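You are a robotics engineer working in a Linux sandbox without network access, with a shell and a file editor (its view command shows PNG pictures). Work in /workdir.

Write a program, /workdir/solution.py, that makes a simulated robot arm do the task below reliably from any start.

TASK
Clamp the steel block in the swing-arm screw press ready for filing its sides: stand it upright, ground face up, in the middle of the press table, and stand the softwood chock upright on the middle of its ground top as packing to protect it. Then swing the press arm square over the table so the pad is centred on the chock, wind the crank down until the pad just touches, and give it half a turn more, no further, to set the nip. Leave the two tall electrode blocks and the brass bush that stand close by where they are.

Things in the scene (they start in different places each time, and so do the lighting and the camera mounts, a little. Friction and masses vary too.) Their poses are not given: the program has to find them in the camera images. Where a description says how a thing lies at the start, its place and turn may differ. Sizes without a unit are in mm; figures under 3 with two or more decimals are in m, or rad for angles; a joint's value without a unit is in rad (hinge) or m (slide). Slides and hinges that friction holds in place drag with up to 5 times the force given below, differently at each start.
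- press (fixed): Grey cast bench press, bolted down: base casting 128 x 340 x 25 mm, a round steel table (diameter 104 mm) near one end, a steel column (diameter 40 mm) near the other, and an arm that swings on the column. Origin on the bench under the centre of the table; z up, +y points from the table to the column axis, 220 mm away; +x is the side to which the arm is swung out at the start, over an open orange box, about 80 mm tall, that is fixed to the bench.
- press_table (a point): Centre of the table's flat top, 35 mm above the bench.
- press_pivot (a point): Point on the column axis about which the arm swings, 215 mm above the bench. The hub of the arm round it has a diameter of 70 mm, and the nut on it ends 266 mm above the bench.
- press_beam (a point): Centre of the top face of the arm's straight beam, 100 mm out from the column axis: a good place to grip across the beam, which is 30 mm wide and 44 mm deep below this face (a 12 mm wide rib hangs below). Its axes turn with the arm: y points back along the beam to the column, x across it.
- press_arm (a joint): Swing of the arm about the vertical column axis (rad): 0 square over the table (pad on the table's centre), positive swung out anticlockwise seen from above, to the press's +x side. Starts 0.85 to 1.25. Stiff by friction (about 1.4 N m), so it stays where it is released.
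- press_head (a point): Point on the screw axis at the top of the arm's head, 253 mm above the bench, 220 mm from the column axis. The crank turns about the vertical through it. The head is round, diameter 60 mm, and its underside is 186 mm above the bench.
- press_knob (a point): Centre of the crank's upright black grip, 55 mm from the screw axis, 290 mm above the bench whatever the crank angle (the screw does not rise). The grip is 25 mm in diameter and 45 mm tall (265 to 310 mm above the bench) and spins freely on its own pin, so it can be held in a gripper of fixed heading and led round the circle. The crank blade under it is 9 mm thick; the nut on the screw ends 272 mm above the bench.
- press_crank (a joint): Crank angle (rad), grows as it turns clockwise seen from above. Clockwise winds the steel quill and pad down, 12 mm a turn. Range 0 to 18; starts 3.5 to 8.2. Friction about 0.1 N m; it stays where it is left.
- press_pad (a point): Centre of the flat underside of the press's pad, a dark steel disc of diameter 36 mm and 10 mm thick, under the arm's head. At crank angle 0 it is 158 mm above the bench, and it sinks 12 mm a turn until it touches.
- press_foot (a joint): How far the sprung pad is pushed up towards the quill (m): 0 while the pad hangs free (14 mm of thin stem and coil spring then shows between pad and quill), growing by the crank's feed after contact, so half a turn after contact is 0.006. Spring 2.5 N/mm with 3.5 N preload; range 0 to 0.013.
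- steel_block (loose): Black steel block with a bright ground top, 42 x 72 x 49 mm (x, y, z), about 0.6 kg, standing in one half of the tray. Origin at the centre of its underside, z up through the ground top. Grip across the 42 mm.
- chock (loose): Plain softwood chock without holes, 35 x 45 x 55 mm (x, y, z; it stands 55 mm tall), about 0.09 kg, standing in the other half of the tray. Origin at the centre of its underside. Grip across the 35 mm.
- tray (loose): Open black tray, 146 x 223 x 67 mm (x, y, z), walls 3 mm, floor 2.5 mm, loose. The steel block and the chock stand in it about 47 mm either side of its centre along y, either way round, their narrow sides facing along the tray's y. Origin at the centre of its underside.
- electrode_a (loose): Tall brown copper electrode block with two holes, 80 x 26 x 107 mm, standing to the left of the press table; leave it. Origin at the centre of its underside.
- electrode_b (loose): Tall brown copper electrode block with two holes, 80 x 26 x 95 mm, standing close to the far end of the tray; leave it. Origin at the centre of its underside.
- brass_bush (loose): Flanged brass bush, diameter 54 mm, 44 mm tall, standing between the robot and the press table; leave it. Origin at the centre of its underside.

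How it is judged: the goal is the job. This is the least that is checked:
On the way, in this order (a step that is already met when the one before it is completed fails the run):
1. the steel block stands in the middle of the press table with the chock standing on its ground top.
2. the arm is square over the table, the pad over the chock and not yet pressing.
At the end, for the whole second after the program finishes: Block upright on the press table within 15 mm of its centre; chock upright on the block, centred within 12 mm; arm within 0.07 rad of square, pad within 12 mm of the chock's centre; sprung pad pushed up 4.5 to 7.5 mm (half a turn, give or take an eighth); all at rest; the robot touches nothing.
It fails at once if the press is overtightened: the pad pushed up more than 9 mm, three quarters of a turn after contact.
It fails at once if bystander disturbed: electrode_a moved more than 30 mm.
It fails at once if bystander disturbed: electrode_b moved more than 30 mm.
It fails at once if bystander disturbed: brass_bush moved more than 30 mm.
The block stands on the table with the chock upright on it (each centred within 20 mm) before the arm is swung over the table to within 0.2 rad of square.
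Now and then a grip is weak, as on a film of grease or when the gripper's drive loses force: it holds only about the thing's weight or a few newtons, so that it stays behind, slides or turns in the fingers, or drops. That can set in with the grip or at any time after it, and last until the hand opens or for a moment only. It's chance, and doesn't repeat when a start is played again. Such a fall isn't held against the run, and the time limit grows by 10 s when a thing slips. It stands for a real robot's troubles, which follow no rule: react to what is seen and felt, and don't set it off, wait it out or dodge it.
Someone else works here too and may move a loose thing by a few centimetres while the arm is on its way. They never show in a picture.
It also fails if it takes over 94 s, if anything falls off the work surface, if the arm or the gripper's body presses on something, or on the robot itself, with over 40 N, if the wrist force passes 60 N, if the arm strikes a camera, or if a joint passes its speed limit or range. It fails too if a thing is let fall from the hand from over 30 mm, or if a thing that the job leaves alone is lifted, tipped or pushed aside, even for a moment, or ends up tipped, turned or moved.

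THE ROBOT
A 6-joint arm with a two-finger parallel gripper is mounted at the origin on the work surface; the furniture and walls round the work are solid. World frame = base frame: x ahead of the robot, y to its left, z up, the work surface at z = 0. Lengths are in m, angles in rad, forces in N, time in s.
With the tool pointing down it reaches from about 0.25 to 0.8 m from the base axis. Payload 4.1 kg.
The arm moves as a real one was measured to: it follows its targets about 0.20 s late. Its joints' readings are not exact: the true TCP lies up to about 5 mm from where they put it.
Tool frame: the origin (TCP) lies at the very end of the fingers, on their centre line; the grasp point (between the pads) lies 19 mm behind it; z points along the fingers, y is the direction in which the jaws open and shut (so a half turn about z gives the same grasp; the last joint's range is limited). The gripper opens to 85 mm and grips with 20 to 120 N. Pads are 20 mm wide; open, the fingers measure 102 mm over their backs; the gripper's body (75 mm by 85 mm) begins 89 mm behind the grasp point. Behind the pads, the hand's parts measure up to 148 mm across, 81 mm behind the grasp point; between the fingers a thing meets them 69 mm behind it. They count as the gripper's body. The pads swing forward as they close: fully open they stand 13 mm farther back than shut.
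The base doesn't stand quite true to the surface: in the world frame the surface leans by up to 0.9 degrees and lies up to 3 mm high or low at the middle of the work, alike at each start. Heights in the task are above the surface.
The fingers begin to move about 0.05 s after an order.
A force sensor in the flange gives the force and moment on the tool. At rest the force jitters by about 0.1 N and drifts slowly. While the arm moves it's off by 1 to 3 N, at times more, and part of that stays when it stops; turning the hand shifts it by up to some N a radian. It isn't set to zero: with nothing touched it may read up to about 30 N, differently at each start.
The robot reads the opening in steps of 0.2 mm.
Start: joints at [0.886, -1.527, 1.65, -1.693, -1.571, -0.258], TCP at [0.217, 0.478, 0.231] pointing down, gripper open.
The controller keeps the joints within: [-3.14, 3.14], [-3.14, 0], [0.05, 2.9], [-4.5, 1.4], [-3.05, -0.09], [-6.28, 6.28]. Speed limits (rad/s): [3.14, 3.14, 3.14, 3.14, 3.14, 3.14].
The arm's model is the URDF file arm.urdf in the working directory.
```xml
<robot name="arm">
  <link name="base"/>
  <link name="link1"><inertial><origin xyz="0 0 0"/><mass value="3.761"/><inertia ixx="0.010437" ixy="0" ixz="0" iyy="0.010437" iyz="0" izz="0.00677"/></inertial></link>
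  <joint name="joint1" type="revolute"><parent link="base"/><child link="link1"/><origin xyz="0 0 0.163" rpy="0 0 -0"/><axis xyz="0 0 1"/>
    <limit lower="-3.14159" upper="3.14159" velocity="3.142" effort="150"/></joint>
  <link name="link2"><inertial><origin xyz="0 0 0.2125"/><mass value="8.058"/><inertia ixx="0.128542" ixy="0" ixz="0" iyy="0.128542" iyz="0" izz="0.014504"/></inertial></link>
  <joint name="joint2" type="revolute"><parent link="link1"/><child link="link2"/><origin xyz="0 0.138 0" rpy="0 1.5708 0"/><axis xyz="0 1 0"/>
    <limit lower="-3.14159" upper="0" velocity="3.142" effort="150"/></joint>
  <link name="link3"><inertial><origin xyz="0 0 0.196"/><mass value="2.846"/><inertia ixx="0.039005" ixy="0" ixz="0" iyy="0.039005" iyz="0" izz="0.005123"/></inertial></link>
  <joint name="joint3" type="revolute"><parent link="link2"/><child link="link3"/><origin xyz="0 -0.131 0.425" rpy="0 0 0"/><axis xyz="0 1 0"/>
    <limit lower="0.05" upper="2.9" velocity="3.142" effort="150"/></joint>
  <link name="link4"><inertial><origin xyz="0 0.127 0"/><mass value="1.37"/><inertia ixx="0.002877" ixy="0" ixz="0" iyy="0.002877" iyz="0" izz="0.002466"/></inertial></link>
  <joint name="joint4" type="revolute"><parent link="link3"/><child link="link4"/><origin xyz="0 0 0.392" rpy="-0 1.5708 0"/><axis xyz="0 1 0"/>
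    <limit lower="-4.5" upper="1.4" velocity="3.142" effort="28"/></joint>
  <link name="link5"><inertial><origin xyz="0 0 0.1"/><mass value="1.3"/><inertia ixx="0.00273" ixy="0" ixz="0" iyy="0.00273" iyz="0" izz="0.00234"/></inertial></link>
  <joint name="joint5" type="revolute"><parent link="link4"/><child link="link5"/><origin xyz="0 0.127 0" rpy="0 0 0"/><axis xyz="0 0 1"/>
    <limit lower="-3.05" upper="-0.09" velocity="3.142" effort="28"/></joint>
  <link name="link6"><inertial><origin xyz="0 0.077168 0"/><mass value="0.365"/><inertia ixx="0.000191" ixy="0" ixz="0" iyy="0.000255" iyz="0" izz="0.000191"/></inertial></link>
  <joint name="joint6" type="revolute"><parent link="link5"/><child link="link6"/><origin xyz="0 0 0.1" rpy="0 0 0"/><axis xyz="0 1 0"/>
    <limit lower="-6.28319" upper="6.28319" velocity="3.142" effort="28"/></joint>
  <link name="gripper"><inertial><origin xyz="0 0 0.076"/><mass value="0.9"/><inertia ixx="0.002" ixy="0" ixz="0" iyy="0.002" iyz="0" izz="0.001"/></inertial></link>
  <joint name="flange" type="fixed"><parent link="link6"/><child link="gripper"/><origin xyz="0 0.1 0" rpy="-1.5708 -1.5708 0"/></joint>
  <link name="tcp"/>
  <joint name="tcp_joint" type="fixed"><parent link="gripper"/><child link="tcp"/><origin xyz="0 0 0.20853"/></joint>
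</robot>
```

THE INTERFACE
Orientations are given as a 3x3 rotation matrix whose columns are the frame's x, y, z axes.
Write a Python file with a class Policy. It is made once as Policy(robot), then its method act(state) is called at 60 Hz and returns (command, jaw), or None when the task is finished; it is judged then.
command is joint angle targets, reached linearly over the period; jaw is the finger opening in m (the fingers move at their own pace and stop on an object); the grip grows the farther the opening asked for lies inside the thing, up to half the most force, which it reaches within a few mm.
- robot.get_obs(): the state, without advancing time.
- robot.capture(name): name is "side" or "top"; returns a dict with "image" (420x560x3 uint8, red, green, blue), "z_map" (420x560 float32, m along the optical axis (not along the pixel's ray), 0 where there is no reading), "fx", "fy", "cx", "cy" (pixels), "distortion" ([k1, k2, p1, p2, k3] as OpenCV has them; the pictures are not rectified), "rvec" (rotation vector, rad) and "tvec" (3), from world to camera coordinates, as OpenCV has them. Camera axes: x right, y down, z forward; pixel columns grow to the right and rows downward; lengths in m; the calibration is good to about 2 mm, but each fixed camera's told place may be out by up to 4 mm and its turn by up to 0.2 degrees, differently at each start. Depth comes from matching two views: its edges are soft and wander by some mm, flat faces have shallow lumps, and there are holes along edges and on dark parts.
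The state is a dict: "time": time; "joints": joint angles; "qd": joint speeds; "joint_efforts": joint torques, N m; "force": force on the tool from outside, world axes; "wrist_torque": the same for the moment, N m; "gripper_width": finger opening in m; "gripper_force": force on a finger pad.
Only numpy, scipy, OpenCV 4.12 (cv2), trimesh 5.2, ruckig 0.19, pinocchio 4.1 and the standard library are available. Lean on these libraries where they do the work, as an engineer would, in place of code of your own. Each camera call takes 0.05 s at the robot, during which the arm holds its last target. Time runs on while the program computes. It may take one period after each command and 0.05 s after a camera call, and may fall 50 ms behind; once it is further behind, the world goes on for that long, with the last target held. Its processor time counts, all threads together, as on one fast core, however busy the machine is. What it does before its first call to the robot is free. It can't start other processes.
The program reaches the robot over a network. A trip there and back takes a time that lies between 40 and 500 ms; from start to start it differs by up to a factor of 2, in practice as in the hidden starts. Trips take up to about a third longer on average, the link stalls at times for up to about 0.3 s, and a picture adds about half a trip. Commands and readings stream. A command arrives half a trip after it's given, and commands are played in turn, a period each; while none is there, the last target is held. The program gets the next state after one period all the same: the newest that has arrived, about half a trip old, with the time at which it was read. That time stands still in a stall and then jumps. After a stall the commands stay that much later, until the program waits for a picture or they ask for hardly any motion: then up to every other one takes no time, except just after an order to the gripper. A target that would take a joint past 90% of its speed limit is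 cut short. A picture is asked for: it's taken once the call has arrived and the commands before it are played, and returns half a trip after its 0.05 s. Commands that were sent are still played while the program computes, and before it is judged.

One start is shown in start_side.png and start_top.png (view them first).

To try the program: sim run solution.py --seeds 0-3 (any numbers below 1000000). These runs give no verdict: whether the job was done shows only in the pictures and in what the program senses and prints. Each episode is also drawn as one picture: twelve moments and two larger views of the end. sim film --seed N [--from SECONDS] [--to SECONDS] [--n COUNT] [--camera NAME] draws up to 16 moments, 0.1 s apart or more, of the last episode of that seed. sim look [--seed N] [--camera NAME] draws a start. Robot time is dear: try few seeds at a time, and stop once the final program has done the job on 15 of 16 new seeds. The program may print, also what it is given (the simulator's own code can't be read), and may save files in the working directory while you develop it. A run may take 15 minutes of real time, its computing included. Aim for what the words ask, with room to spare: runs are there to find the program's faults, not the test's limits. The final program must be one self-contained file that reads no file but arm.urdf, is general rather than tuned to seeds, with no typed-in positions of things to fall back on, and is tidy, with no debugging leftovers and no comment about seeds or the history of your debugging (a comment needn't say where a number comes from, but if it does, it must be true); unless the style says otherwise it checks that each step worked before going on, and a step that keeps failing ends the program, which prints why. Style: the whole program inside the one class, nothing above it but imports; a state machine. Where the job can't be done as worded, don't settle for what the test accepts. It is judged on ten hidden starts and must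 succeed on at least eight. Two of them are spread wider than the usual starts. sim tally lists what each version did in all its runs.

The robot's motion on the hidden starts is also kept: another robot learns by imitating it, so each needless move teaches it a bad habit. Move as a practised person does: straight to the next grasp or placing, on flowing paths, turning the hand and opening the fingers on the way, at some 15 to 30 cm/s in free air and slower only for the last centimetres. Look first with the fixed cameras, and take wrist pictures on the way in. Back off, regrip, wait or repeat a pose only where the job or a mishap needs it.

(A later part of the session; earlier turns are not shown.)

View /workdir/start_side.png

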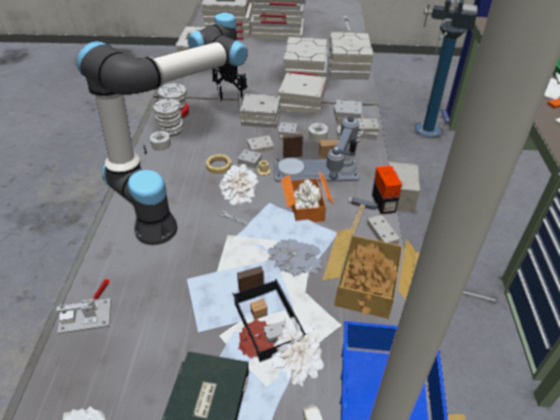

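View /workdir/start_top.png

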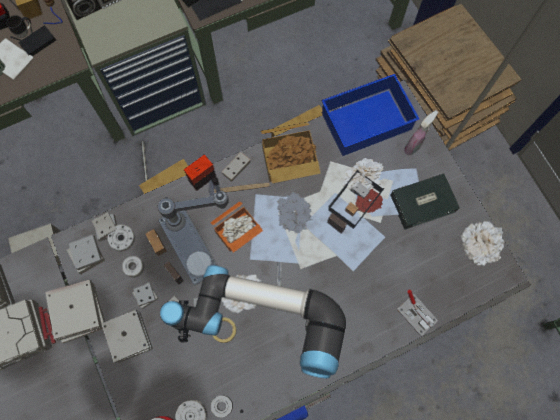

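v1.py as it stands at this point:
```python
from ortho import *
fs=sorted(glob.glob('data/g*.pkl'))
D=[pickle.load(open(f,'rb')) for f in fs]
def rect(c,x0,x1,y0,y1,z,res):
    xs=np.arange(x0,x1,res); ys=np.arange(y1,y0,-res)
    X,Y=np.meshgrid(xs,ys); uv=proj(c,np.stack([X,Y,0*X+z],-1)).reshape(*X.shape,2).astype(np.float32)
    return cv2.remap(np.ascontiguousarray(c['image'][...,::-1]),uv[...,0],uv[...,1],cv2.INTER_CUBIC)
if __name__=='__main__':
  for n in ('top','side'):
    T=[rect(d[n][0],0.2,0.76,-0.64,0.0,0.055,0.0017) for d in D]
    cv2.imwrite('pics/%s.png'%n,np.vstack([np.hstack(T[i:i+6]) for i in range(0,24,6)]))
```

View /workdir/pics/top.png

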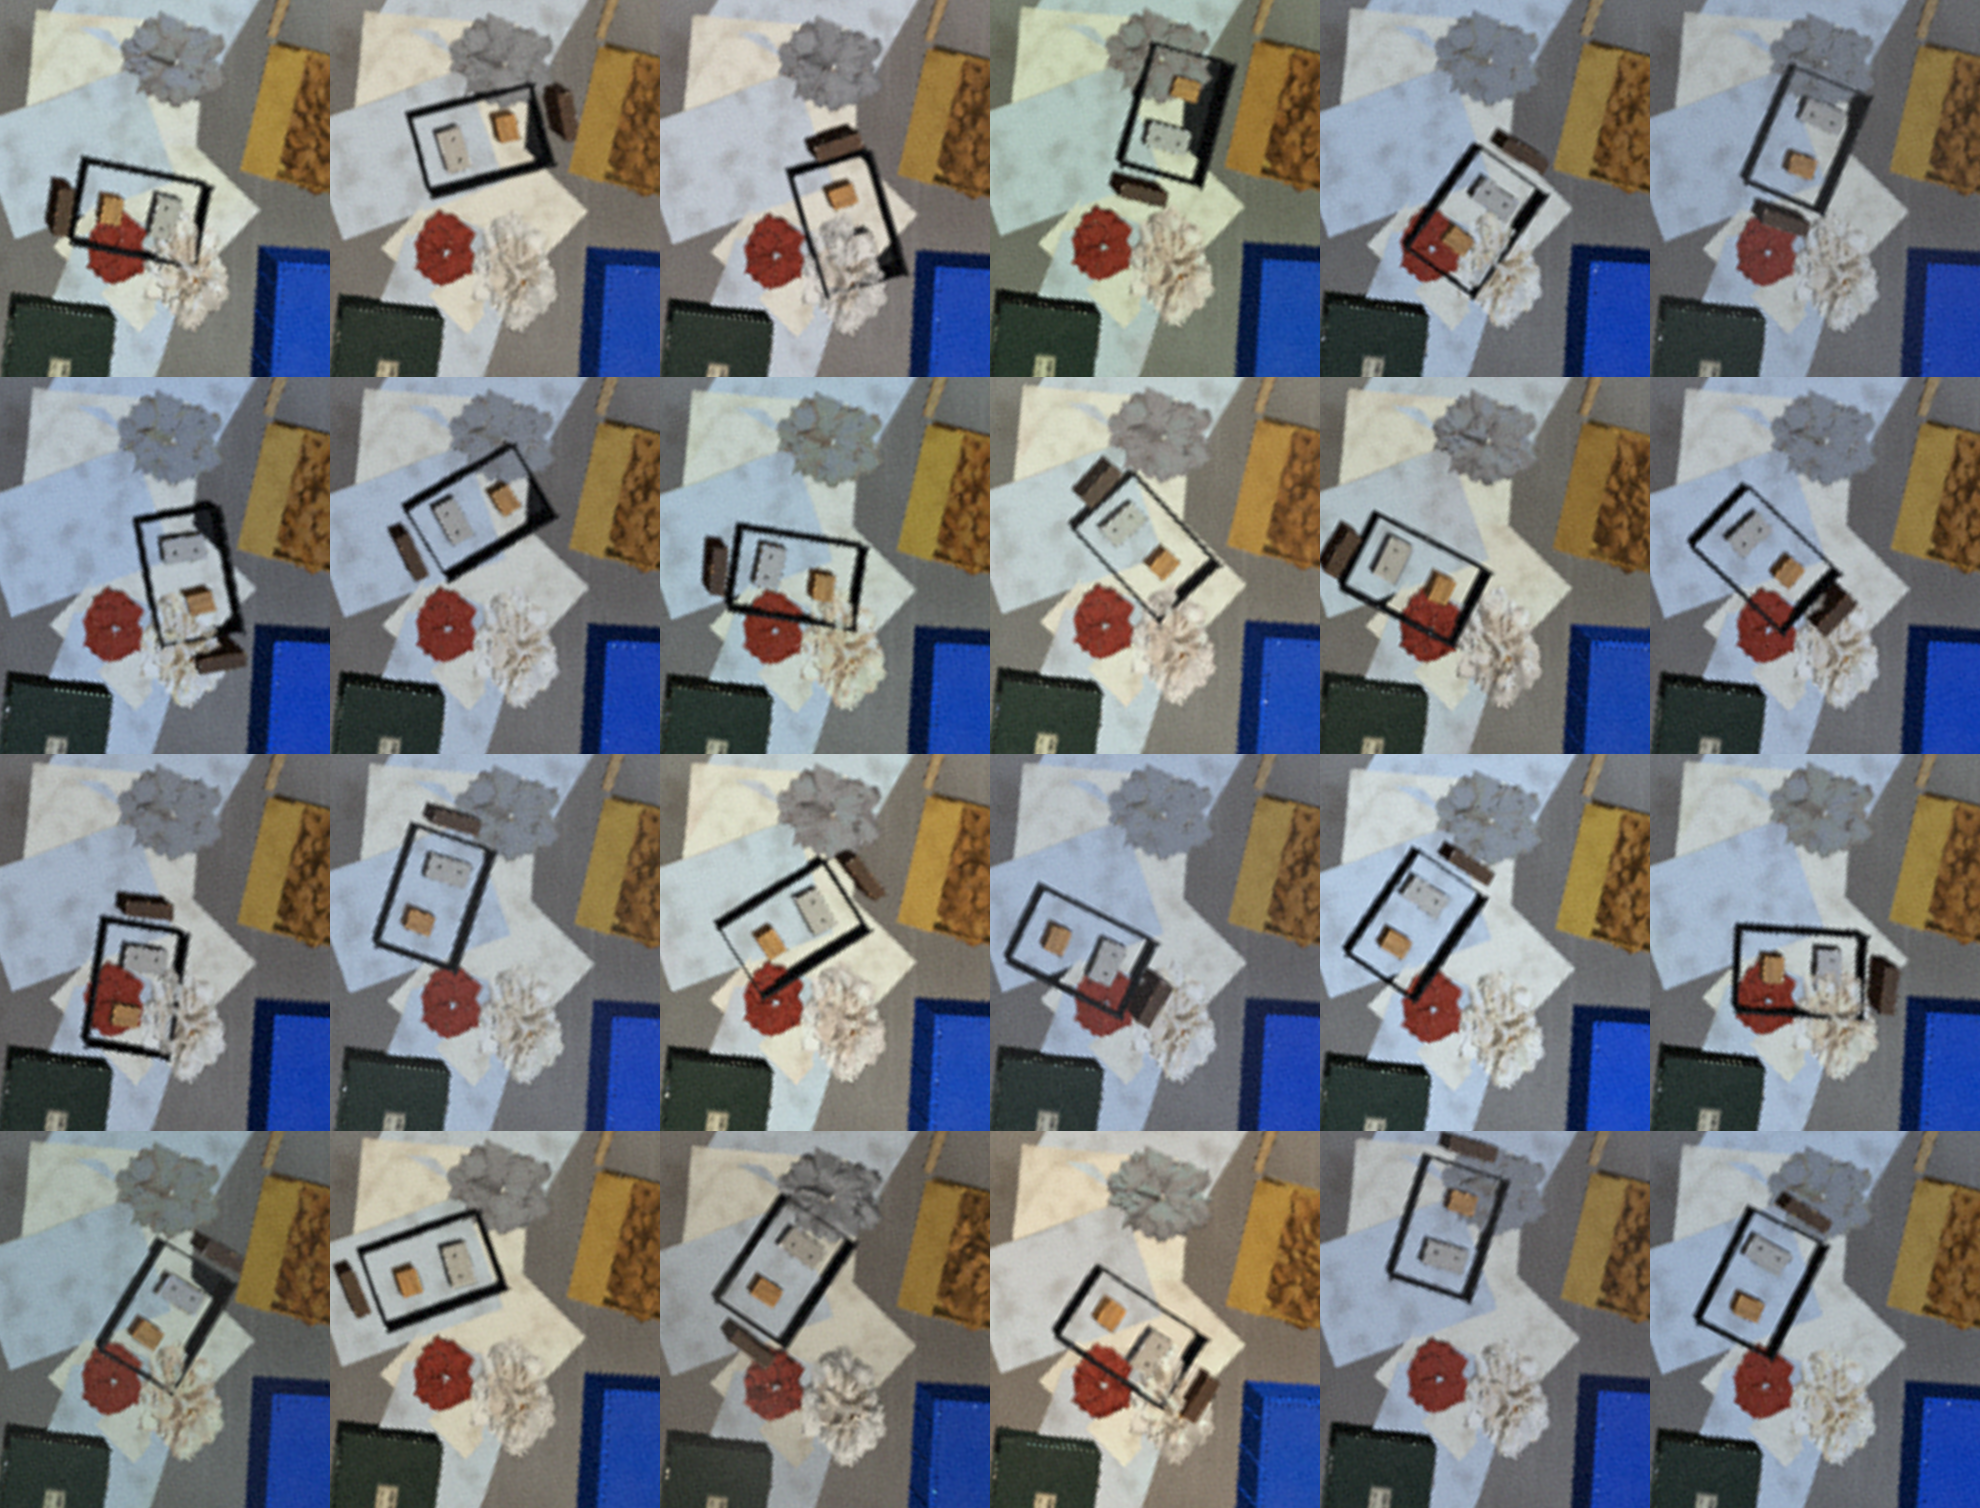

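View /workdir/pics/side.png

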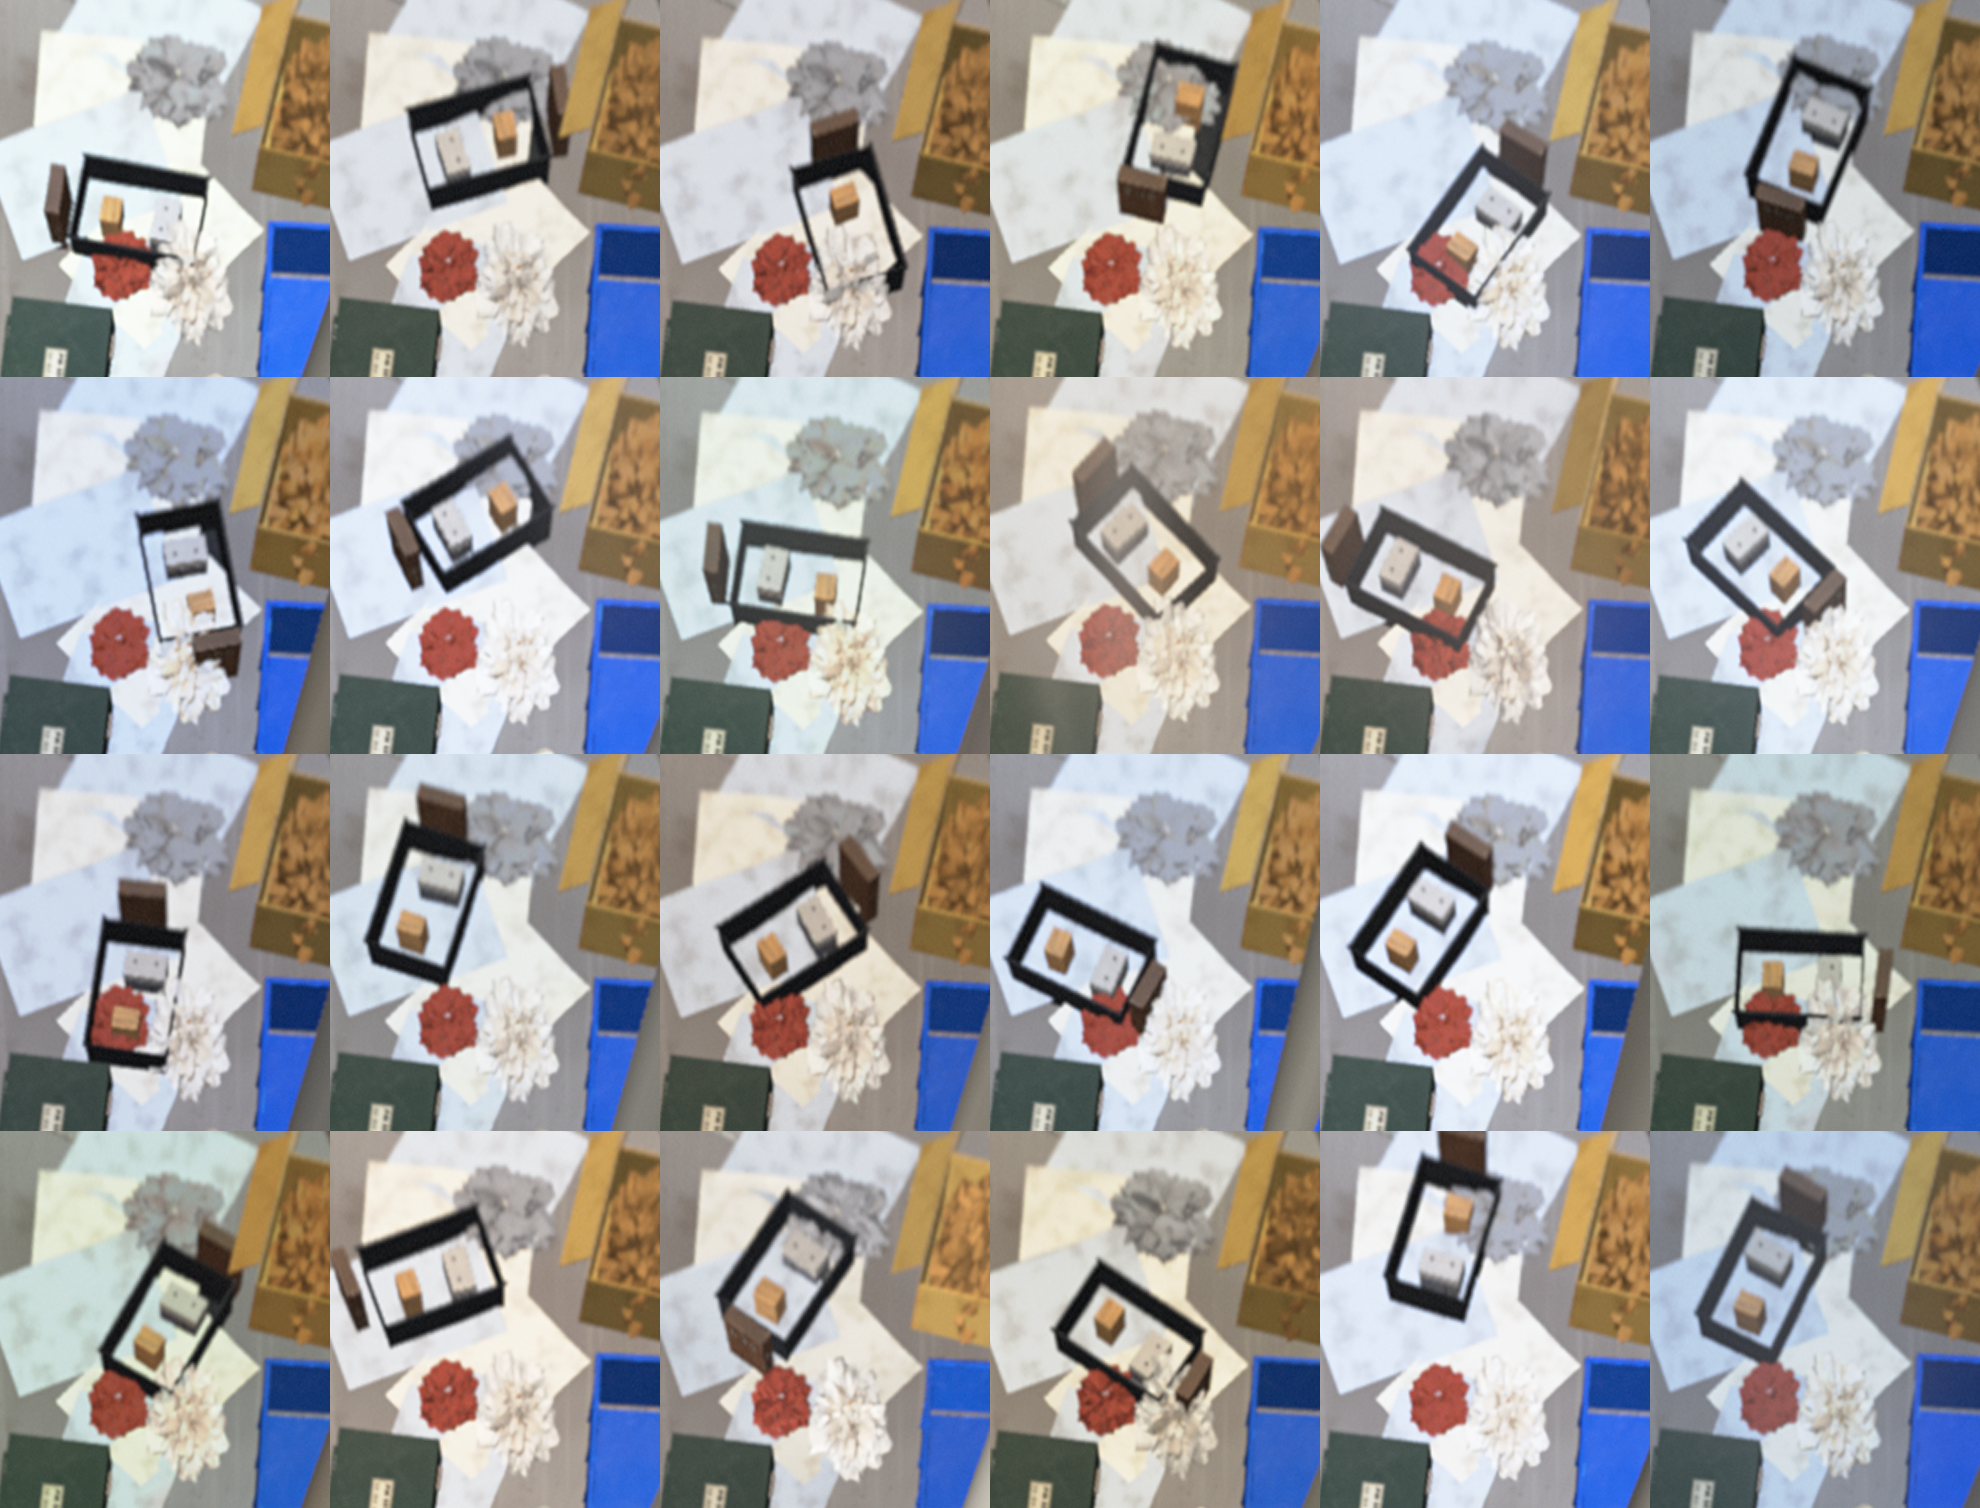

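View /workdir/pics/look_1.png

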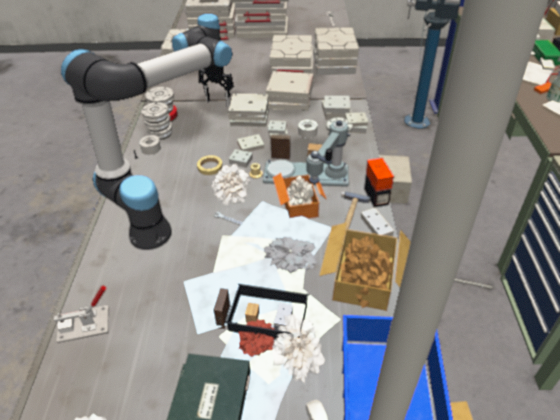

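```bash
cd /workdir; cat > v2.py <<'E'
from v1 import *
def z(c,P,r,s):
    u,v=np.round(proj(c,P)[0]).astype(int)
    return cv2.resize(np.ascontiguousarray(c['image'][v-r:v+r,u-r:u+r,::-1]),None,fx=s,fy=s,interpolation=cv2.INTER_CUBIC)
cv2.imwrite('pics/a.png',np.vstack([np.hstack([z(D[i][n][0],P,40,8) for i,P in ((13,[.38,-.25,.03]),(2,[.52,-.38,.03]),(21,[.44,-.36,.03]))]) for n in ('top','side')]))
cv2.imwrite('pics/b.png',np.vstack([np.hstack([z(D[i][n][0],[.6,.2,.15],60,5) for i in (5,8,11)]) for n in ('top','side')]))
E
python3 v2.py
```

View /workdir/pics/a.png

View /workdir/pics/b.png

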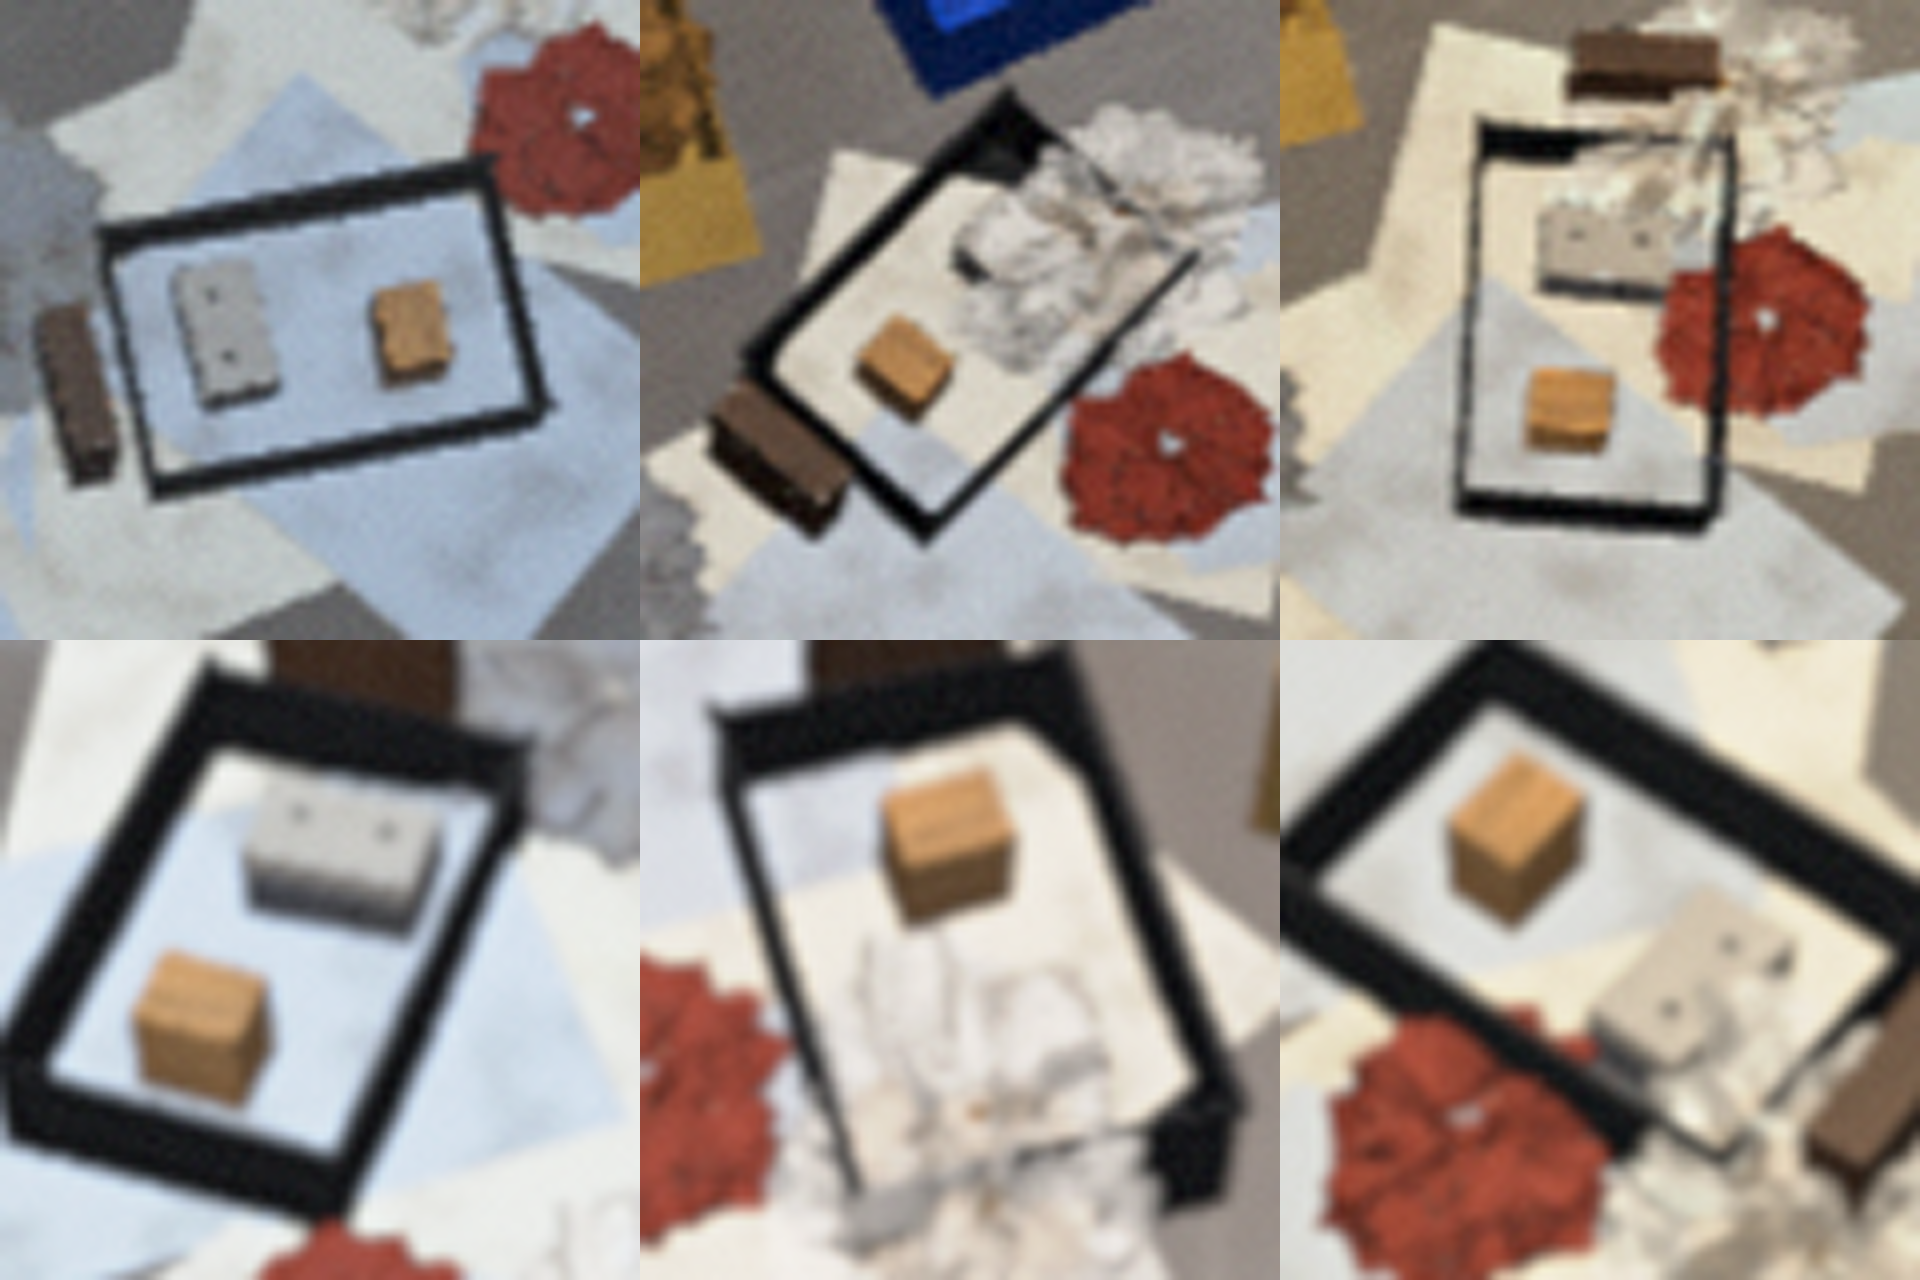

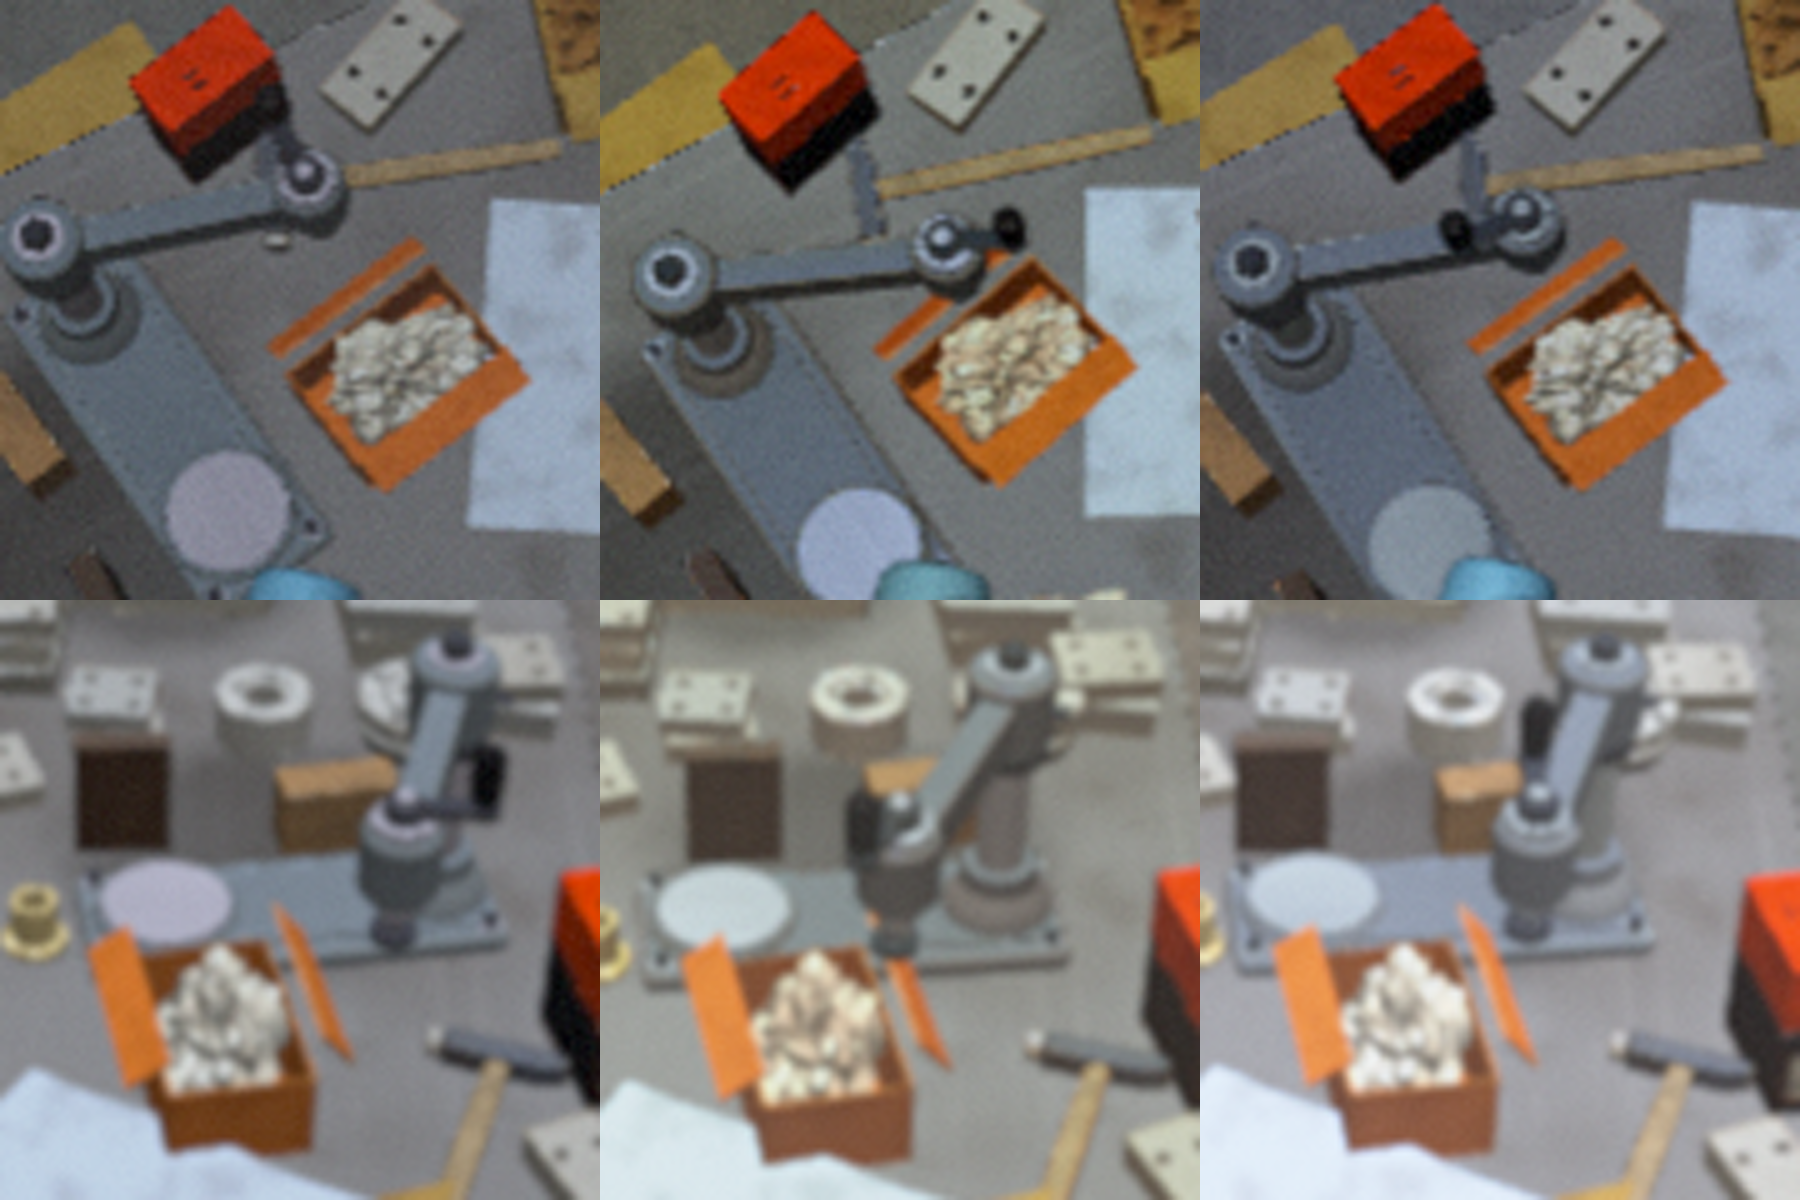

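```bash
cd /workdir; cat > per.py <<'E'
import numpy as np, cv2, time, pickle, glob
from scipy.optimize import minimize
from scipy.spatial.transform import Rotation
cv2.setNumThreads(1)
class Per:
    ZOOM=2
    def view(s,c):
        K=np.array([[c['fx'],0,c['cx']],[0,c['fy'],c['cy']],[0,0,1.]])
        lab=cv2.cvtColor(c['image'].astype(np.float32)/255,cv2.COLOR_RGB2Lab)
        lab=cv2.GaussianBlur(lab,(0,0),0.5)
        R=cv2.Rodrigues(np.asarray(c['rvec'],float))[0]; t=np.asarray(c['tvec'],float)
        return dict(K=K,d=np.asarray(c['distortion'],float),R=R,t=t,lab=lab,depth=c['z_map'],img=c['image'],
                    fine=cv2.resize(lab,None,fx=2,fy=2,interpolation=cv2.INTER_CUBIC))
    def proj(s,v,P):
        C=np.asarray(P)@v['R'].T+v['t']; x=C[...,0]/C[...,2]; y=C[...,1]/C[...,2]
        k1,k2,p1,p2,k3=v['d']; r=x*x+y*y; g=1+r*(k1+r*(k2+r*k3)); K=v['K']
        return np.stack([K[0,0]*(x*g+2*p1*x*y+p2*(r+2*x*x))+K[0,2],K[1,1]*(y*g+p1*(r+2*y*y)+2*p2*x*y)+K[1,2]],-1)
    def sample(s,v,uv):
        return cv2.remap(v['fine'],(uv*2+0.5).astype(np.float32),None,cv2.INTER_LINEAR,borderMode=cv2.BORDER_REPLICATE)
    def box(s,sx,sy,z0,z1,x=0,y=0):
        return np.array([[x+a*sx/2,y+b*sy/2,z] for a in(-1,1) for b in(-1,1) for z in {z0,z1}])
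    def cyl(s,d,z0,z1,x=0,y=0,n=16):
        a=np.arange(n)*2*np.pi/n
        return np.array([[x+d/2*np.cos(b),y+d/2*np.sin(b),z] for b in a for z in {z0,z1}])
    def put(s,P,pose):
        x,y,z,a=pose; c,n=np.cos(a),np.sin(a)
        return P@np.array([[c,n,0],[-n,c,0],[0,0,1]])+[x,y,z]
    def outline(s,v,parts,pose):
        out=[]
        for P,pol,w in parts:
            uv=s.proj(v,s.put(P,pose))
            h=uv[cv2.convexHull(uv.astype(np.float32),returnPoints=False)[:,0]] if len(P)>2 else uv
            e=np.roll(h,-1,0)-h; L=np.hypot(*e.T)+1e-9
            n=np.ceil(L/1.5).astype(int); i=np.repeat(np.arange(len(h)),n)
            f=(np.arange(len(i))-np.repeat(np.cumsum(n)-n,n)+.5)/n[i]
            out.append(np.column_stack([h[i]+e[i]*f[:,None],e[i,1]/L[i],-e[i,0]/L[i],np.full(len(i),pol),w*(L/n)[i]]))
        return np.vstack(out)
    def score(s,v,o,shifts=np.zeros((1,2))):
        p=o[None,:,:2]+shifts[:,None]; n=o[:,2:4]*0.8
        d=s.sample(v,p-n)-s.sample(v,p+n)
        c=np.where(o[:,4]==0,np.sqrt((d*d).sum(-1)),d[...,0]*o[:,4])
        return np.arcsinh(c/5)@o[:,5]
    def rect(s,v,xs,ys,z):
        X,Y=np.meshgrid(xs,ys); return s.proj(v,np.stack([X,Y,0*X+z],-1)).astype(np.float32)
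    def cloud(s,v):
        r,c=np.nonzero(v['depth']>0)
        n=cv2.undistortPoints(np.stack([c,r],-1)[:,None].astype(np.float32),v['K'],v['d'])[:,0]
        return (np.column_stack([n,np.ones(len(n))])*v['depth'][r,c,None]-v['t'])@v['R']
    def sweep(s,m,res,w,h,n,span):
        best=(-9,)
        k=int(np.hypot(w,h)/res/2)+4; g=np.arange(-k,k+1)*res; X,Y=np.meshgrid(g,g)
        return X,Y
    def coarse_tray(s,V):
        res=.005; xs=np.arange(0.1,.85,res); ys=np.arange(-.75,.75,res)
        m=0
        for v in V:
            L=v['lab'][...,0]; top=cv2.morphologyEx(L,cv2.MORPH_CLOSE,np.ones((15,15)))
            dark=np.clip((top-L)/(top+10)/0.6,0,1)*np.clip(1.5-np.hypot(v['lab'][...,1],v['lab'][...,2])/20,0,1)
            m=m+cv2.remap(dark,s.rect(v,xs,ys,.055),None,cv2.INTER_LINEAR)
        g=np.arange(-30,31)*res; X,Y=np.meshgrid(g,g); best=[]
        for a in np.arange(0,np.pi,.06):
            d=np.maximum(abs(X*np.cos(a)+Y*np.sin(a))-.070,abs(Y*np.cos(a)-X*np.sin(a))-.108)
            k=np.exp(-(d/.005)**2); k=(k/k.sum()).astype(np.float32)
            r=cv2.filter2D(m,-1,k,borderType=cv2.BORDER_CONSTANT); _,mx,_,(i,j)=cv2.minMaxLoc(r)
            best.append((mx,xs[i],ys[j],a))
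        return max(best)
    def coarse_press(s,V):
        res=.005; xs=np.arange(0.1,1.0,res); ys=np.arange(-.75,.75,res); m=0
        for v in V:
            P=s.cloud(v); P=P[(P[:,2]>.19)&(P[:,2]<.29)]
            H=np.histogram2d(P[:,1],P[:,0],[np.append(ys,ys[-1]+res)-res/2,np.append(xs,xs[-1]+res)-res/2])[0]
            m=m+(H>0).astype(np.float32)
        g=np.arange(-36,37)*res; X,Y=np.meshgrid(g,g); best=[]
        for a in np.arange(0,np.pi,.08):
            x,y=X*np.cos(a)+Y*np.sin(a),Y*np.cos(a)-X*np.sin(a)
            d=np.minimum(np.hypot(x,abs(y)-.11)-.03,np.maximum(abs(x)-.015,abs(y)-.11))
            k=np.where(d<0,1,np.where(d<.03,-.5,0)).astype(np.float32); k/=(d<0).sum()
            r=cv2.filter2D(m,-1,k,borderType=cv2.BORDER_CONSTANT); _,mx,_,(i,j)=cv2.minMaxLoc(r)
            best.append((mx,xs[i],ys[j],a))
        return max(best)
    def grid(s,V,parts,pose,reach,turns,step=.003,off=None):
        g=np.arange(-reach,reach+1e-6,step); X,Y=np.meshgrid(g,g); D=np.column_stack([X.ravel(),Y.ravel(),0*X.ravel()])
        S=np.zeros((len(turns),len(D)))
        for k,v in enumerate(V):
            o=np.zeros(4) if off is None else np.append(off[k],[0,0])
            c=(pose+o)[:3]+[0,0,parts[0][0][:,2].max()]
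            sh=s.proj(v,c+D)-s.proj(v,c)
            for i,a in enumerate(turns): S[i]+=s.score(v,s.outline(v,parts,pose+o+[0,0,0,a]),sh)
        i,j=np.unravel_index(S.argmax(),S.shape)
        return pose+np.append(D[j],turns[i]),S.max()
    def fit(s,V,parts,pose,reach,turn,off=None,dturn=.1):
        n=round(turn/dturn)
        p,_=s.grid(V,parts,np.array(pose,float),reach,np.arange(-n,n+1)*dturn,.003,off)
        p,_=s.grid(V,parts,p,.003,np.arange(-2,3)*dturn/3 if turn else [0],.001,off)
        return s.grid(V,parts,p,.001,np.arange(-2,3)*dturn/10 if turn else [0],.00025,off)
def draw(s,v,items,c,r=45,z=5):
    u,w=np.round(s.proj(v,np.array(c))).astype(int)
    im=cv2.resize(np.ascontiguousarray(cv2.copyMakeBorder(v['img'],r,r,r,r,0)[w:w+2*r,u:u+2*r,::-1]),None,fx=z,fy=z,interpolation=cv2.INTER_CUBIC)
    for parts,pose in items:
        for p in s.outline(v,parts,np.array(pose)):
            q=np.round((p[:2]-[u-r,w-r]+.5)*z-.5).astype(int); cv2.circle(im,tuple(map(int,q)),1,(0,255,0),-1)
    return im
def load():
    return [pickle.load(open(f,'rb')) for f in sorted(glob.glob('data/g*.pkl'))]
def sheet(T,name,n=6):
    T=T+[0*T[0]]*(-len(T)%n); cv2.imwrite('pics/'+name+'.png',np.vstack([np.hstack(T[i:i+n]) for i in range(0,len(T),n)]))
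E
cat > t1.py <<'E'
from per import *
np.set_printoptions(precision=4,suppress=True,linewidth=200)
s=Per(); D=load(); T=[[],[]]; pl=[]
tray=[(s.box(.146,.223,0.005,.067),-1,1)]
for d in D:
    t=time.process_time()
    V=[s.view(d[n][0]) for n in('top','side')]
    a=s.coarse_tray(V); b=s.coarse_press(V); t1=time.process_time()
    f=[s.fit([v],tray,[a[1],a[2],0,a[3]],.018,.09,dturn=.03) for v in V]
    print(np.array(a),np.array(b),(f[0][0]-f[1][0])*1000,round(t1-t,2),round(time.process_time()-t1,2))
    for k in(0,1): T[k].append(draw(s,V[k],[(tray,f[k][0])],f[k][0][:3]+[0,0,.03],(40,52)[k],4))
    r=[]
    for v in V:
        P=s.cloud(v); P=P[(P[:,0]>0.05)&(P[:,0]<.8)&(abs(P[:,1]+.1)<.75)&(abs(P[:,2])<.03)]
        A=np.column_stack([P[:,:2],np.ones(len(P))]); w=np.ones(len(P),bool)
        for th in(.02,.012,.008,.006,.006): c=np.linalg.lstsq(A[w],P[w,2])[0]; w=abs(A@c-P[:,2])<th*(2 if v is V[0] else 1)
        r.append(c)
    pl.append(np.ravel(r))
print(np.mean(pl,0),np.std(pl,0))
sheet(T[0][:12],'a',4); sheet(T[1][:12],'b',4)
E
export OMP_NUM_THREADS=1 OPENBLAS_NUM_THREADS=1; python3 t1.py
```

View /workdir/pics/b.png

```text
[ 1.5385  0.435  -0.36    1.38  ] [1.1026 0.635  0.22   2.72  ] [ -4.   -0.5   0.  -33. ] 0.58 0.06
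[ 1.6448  0.455  -0.235   1.8   ] [1.0812 0.665  0.23   2.64  ] [  6.  -10.5   0.   57. ] 0.46 0.06
[ 1.4269  0.52   -0.38    0.3   ] [1.0095 0.645  0.235  2.88  ] [-1.75 -2.75  0.   20.  ] 0.44 0.06
[ 1.3177  0.515  -0.21    2.88  ] [0.9078 0.67   0.245  2.88  ] [  2.5  16.5   0.  -20. ] 0.44 0.05
[ 1.1651  0.465  -0.38    2.52  ] [1.0931 0.64   0.23   2.56  ] [ -5.25   5.5    0.   -66.  ] 0.43 0.06
[ 1.5089  0.465  -0.235   2.76  ] [0.8795 0.68   0.25   2.96  ] [ 6.25 -0.25  0.    0.  ] 0.43 0.06
[ 1.4439  0.52   -0.335   0.18  ] [1.0549 0.655  0.25   2.56  ] [ 0.  3.  0. 20.] 0.36 0.04
[ 1.6848  0.45   -0.23    2.1   ] [1.1112 0.63   0.265  2.48  ] [  0.25 -16.25   0.    13.  ] 0.35 0.05
[ 1.4801  0.43   -0.34    1.44  ] [1.0716 0.635  0.24   2.72  ] [-4.5  -2.75  0.    9.  ] 0.36 0.05
[ 1.2145  0.46   -0.285   0.72  ] [1.12 0.65 0.22 2.64] [ 2.5  -9.75  0.   17.  ] 0.34 0.05
[ 1.4466  0.365  -0.345   1.08  ] [0.7912 0.62   0.22   2.72  ] [-4.5  -7.75  0.   36.  ] 0.34 0.04
[ 1.5111  0.39   -0.31    0.78  ] [1.0142 0.655  0.265  2.88  ] [ 2.75  1.    0.   21.  ] 0.36 0.05
[ 1.4175  0.43   -0.4     3.    ] [0.8841 0.61   0.26   2.48  ] [  3.25  -9.     0.   -23.  ] 0.41 0.06
[ 1.5198  0.37   -0.245   2.82  ] [0.9518 0.62   0.23   2.64  ] [ 16.5  -12.25   0.    -7.  ] 0.4 0.05
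[ 1.4968  0.425  -0.3     2.16  ] [0.9669 0.66   0.275  2.88  ] [ -3.75  -4.5    0.   -64.  ] 0.45 0.06
[ 1.5579  0.355  -0.335   1.14  ] [1.0433 0.63   0.24   2.48  ] [-5.25  5.5   0.   80.  ] 0.42 0.06
[ 1.6068  0.365  -0.29    2.52  ] [0.9582 0.655  0.225  2.72  ] [ -7.  -16.5   0.  -83. ] 0.41 0.05
[ 1.3125  0.455  -0.375   1.5   ] [0.9773 0.645  0.25   2.72  ] [-4.75  9.25  0.   -3.  ] 0.36 0.07
[ 1.4149  0.48   -0.32    2.64  ] [0.9523 0.645  0.23   2.56  ] [ -5.   -8.5   0.  -23. ] 0.37 0.05
[ 1.624  0.37  -0.235  1.92 ] [0.9882 0.62   0.23   2.64  ] [ 5.25 -4.5   0.    0.  ] 0.32 0.04
[ 1.5461  0.41   -0.24    2.52  ] [0.8425 0.635  0.245  2.72  ] [8.25 4.75 0.   7.  ] 0.35 0.04
[ 1.4747  0.435  -0.35    0.96  ] [1.0179 0.655  0.225  2.72  ] [-1.25 -4.    0.   27.  ] 0.35 0.04
[ 1.4746  0.415  -0.165   2.82  ] [0.8478 0.645  0.235  2.48  ] [ 10.   -3.5   0.  -20. ] 0.37 0.05
[ 1.6487  0.39   -0.255   2.7   ] [1.0071 0.655  0.235  2.8   ] [  0.5  -20.75   0.   -24.  ] 0.38 0.05
[0.01   0.0036 0.0044 0.0164 0.006  0.002 ] [0.005  0.0021 0.0085 0.0057 0.0027 0.0062]
```

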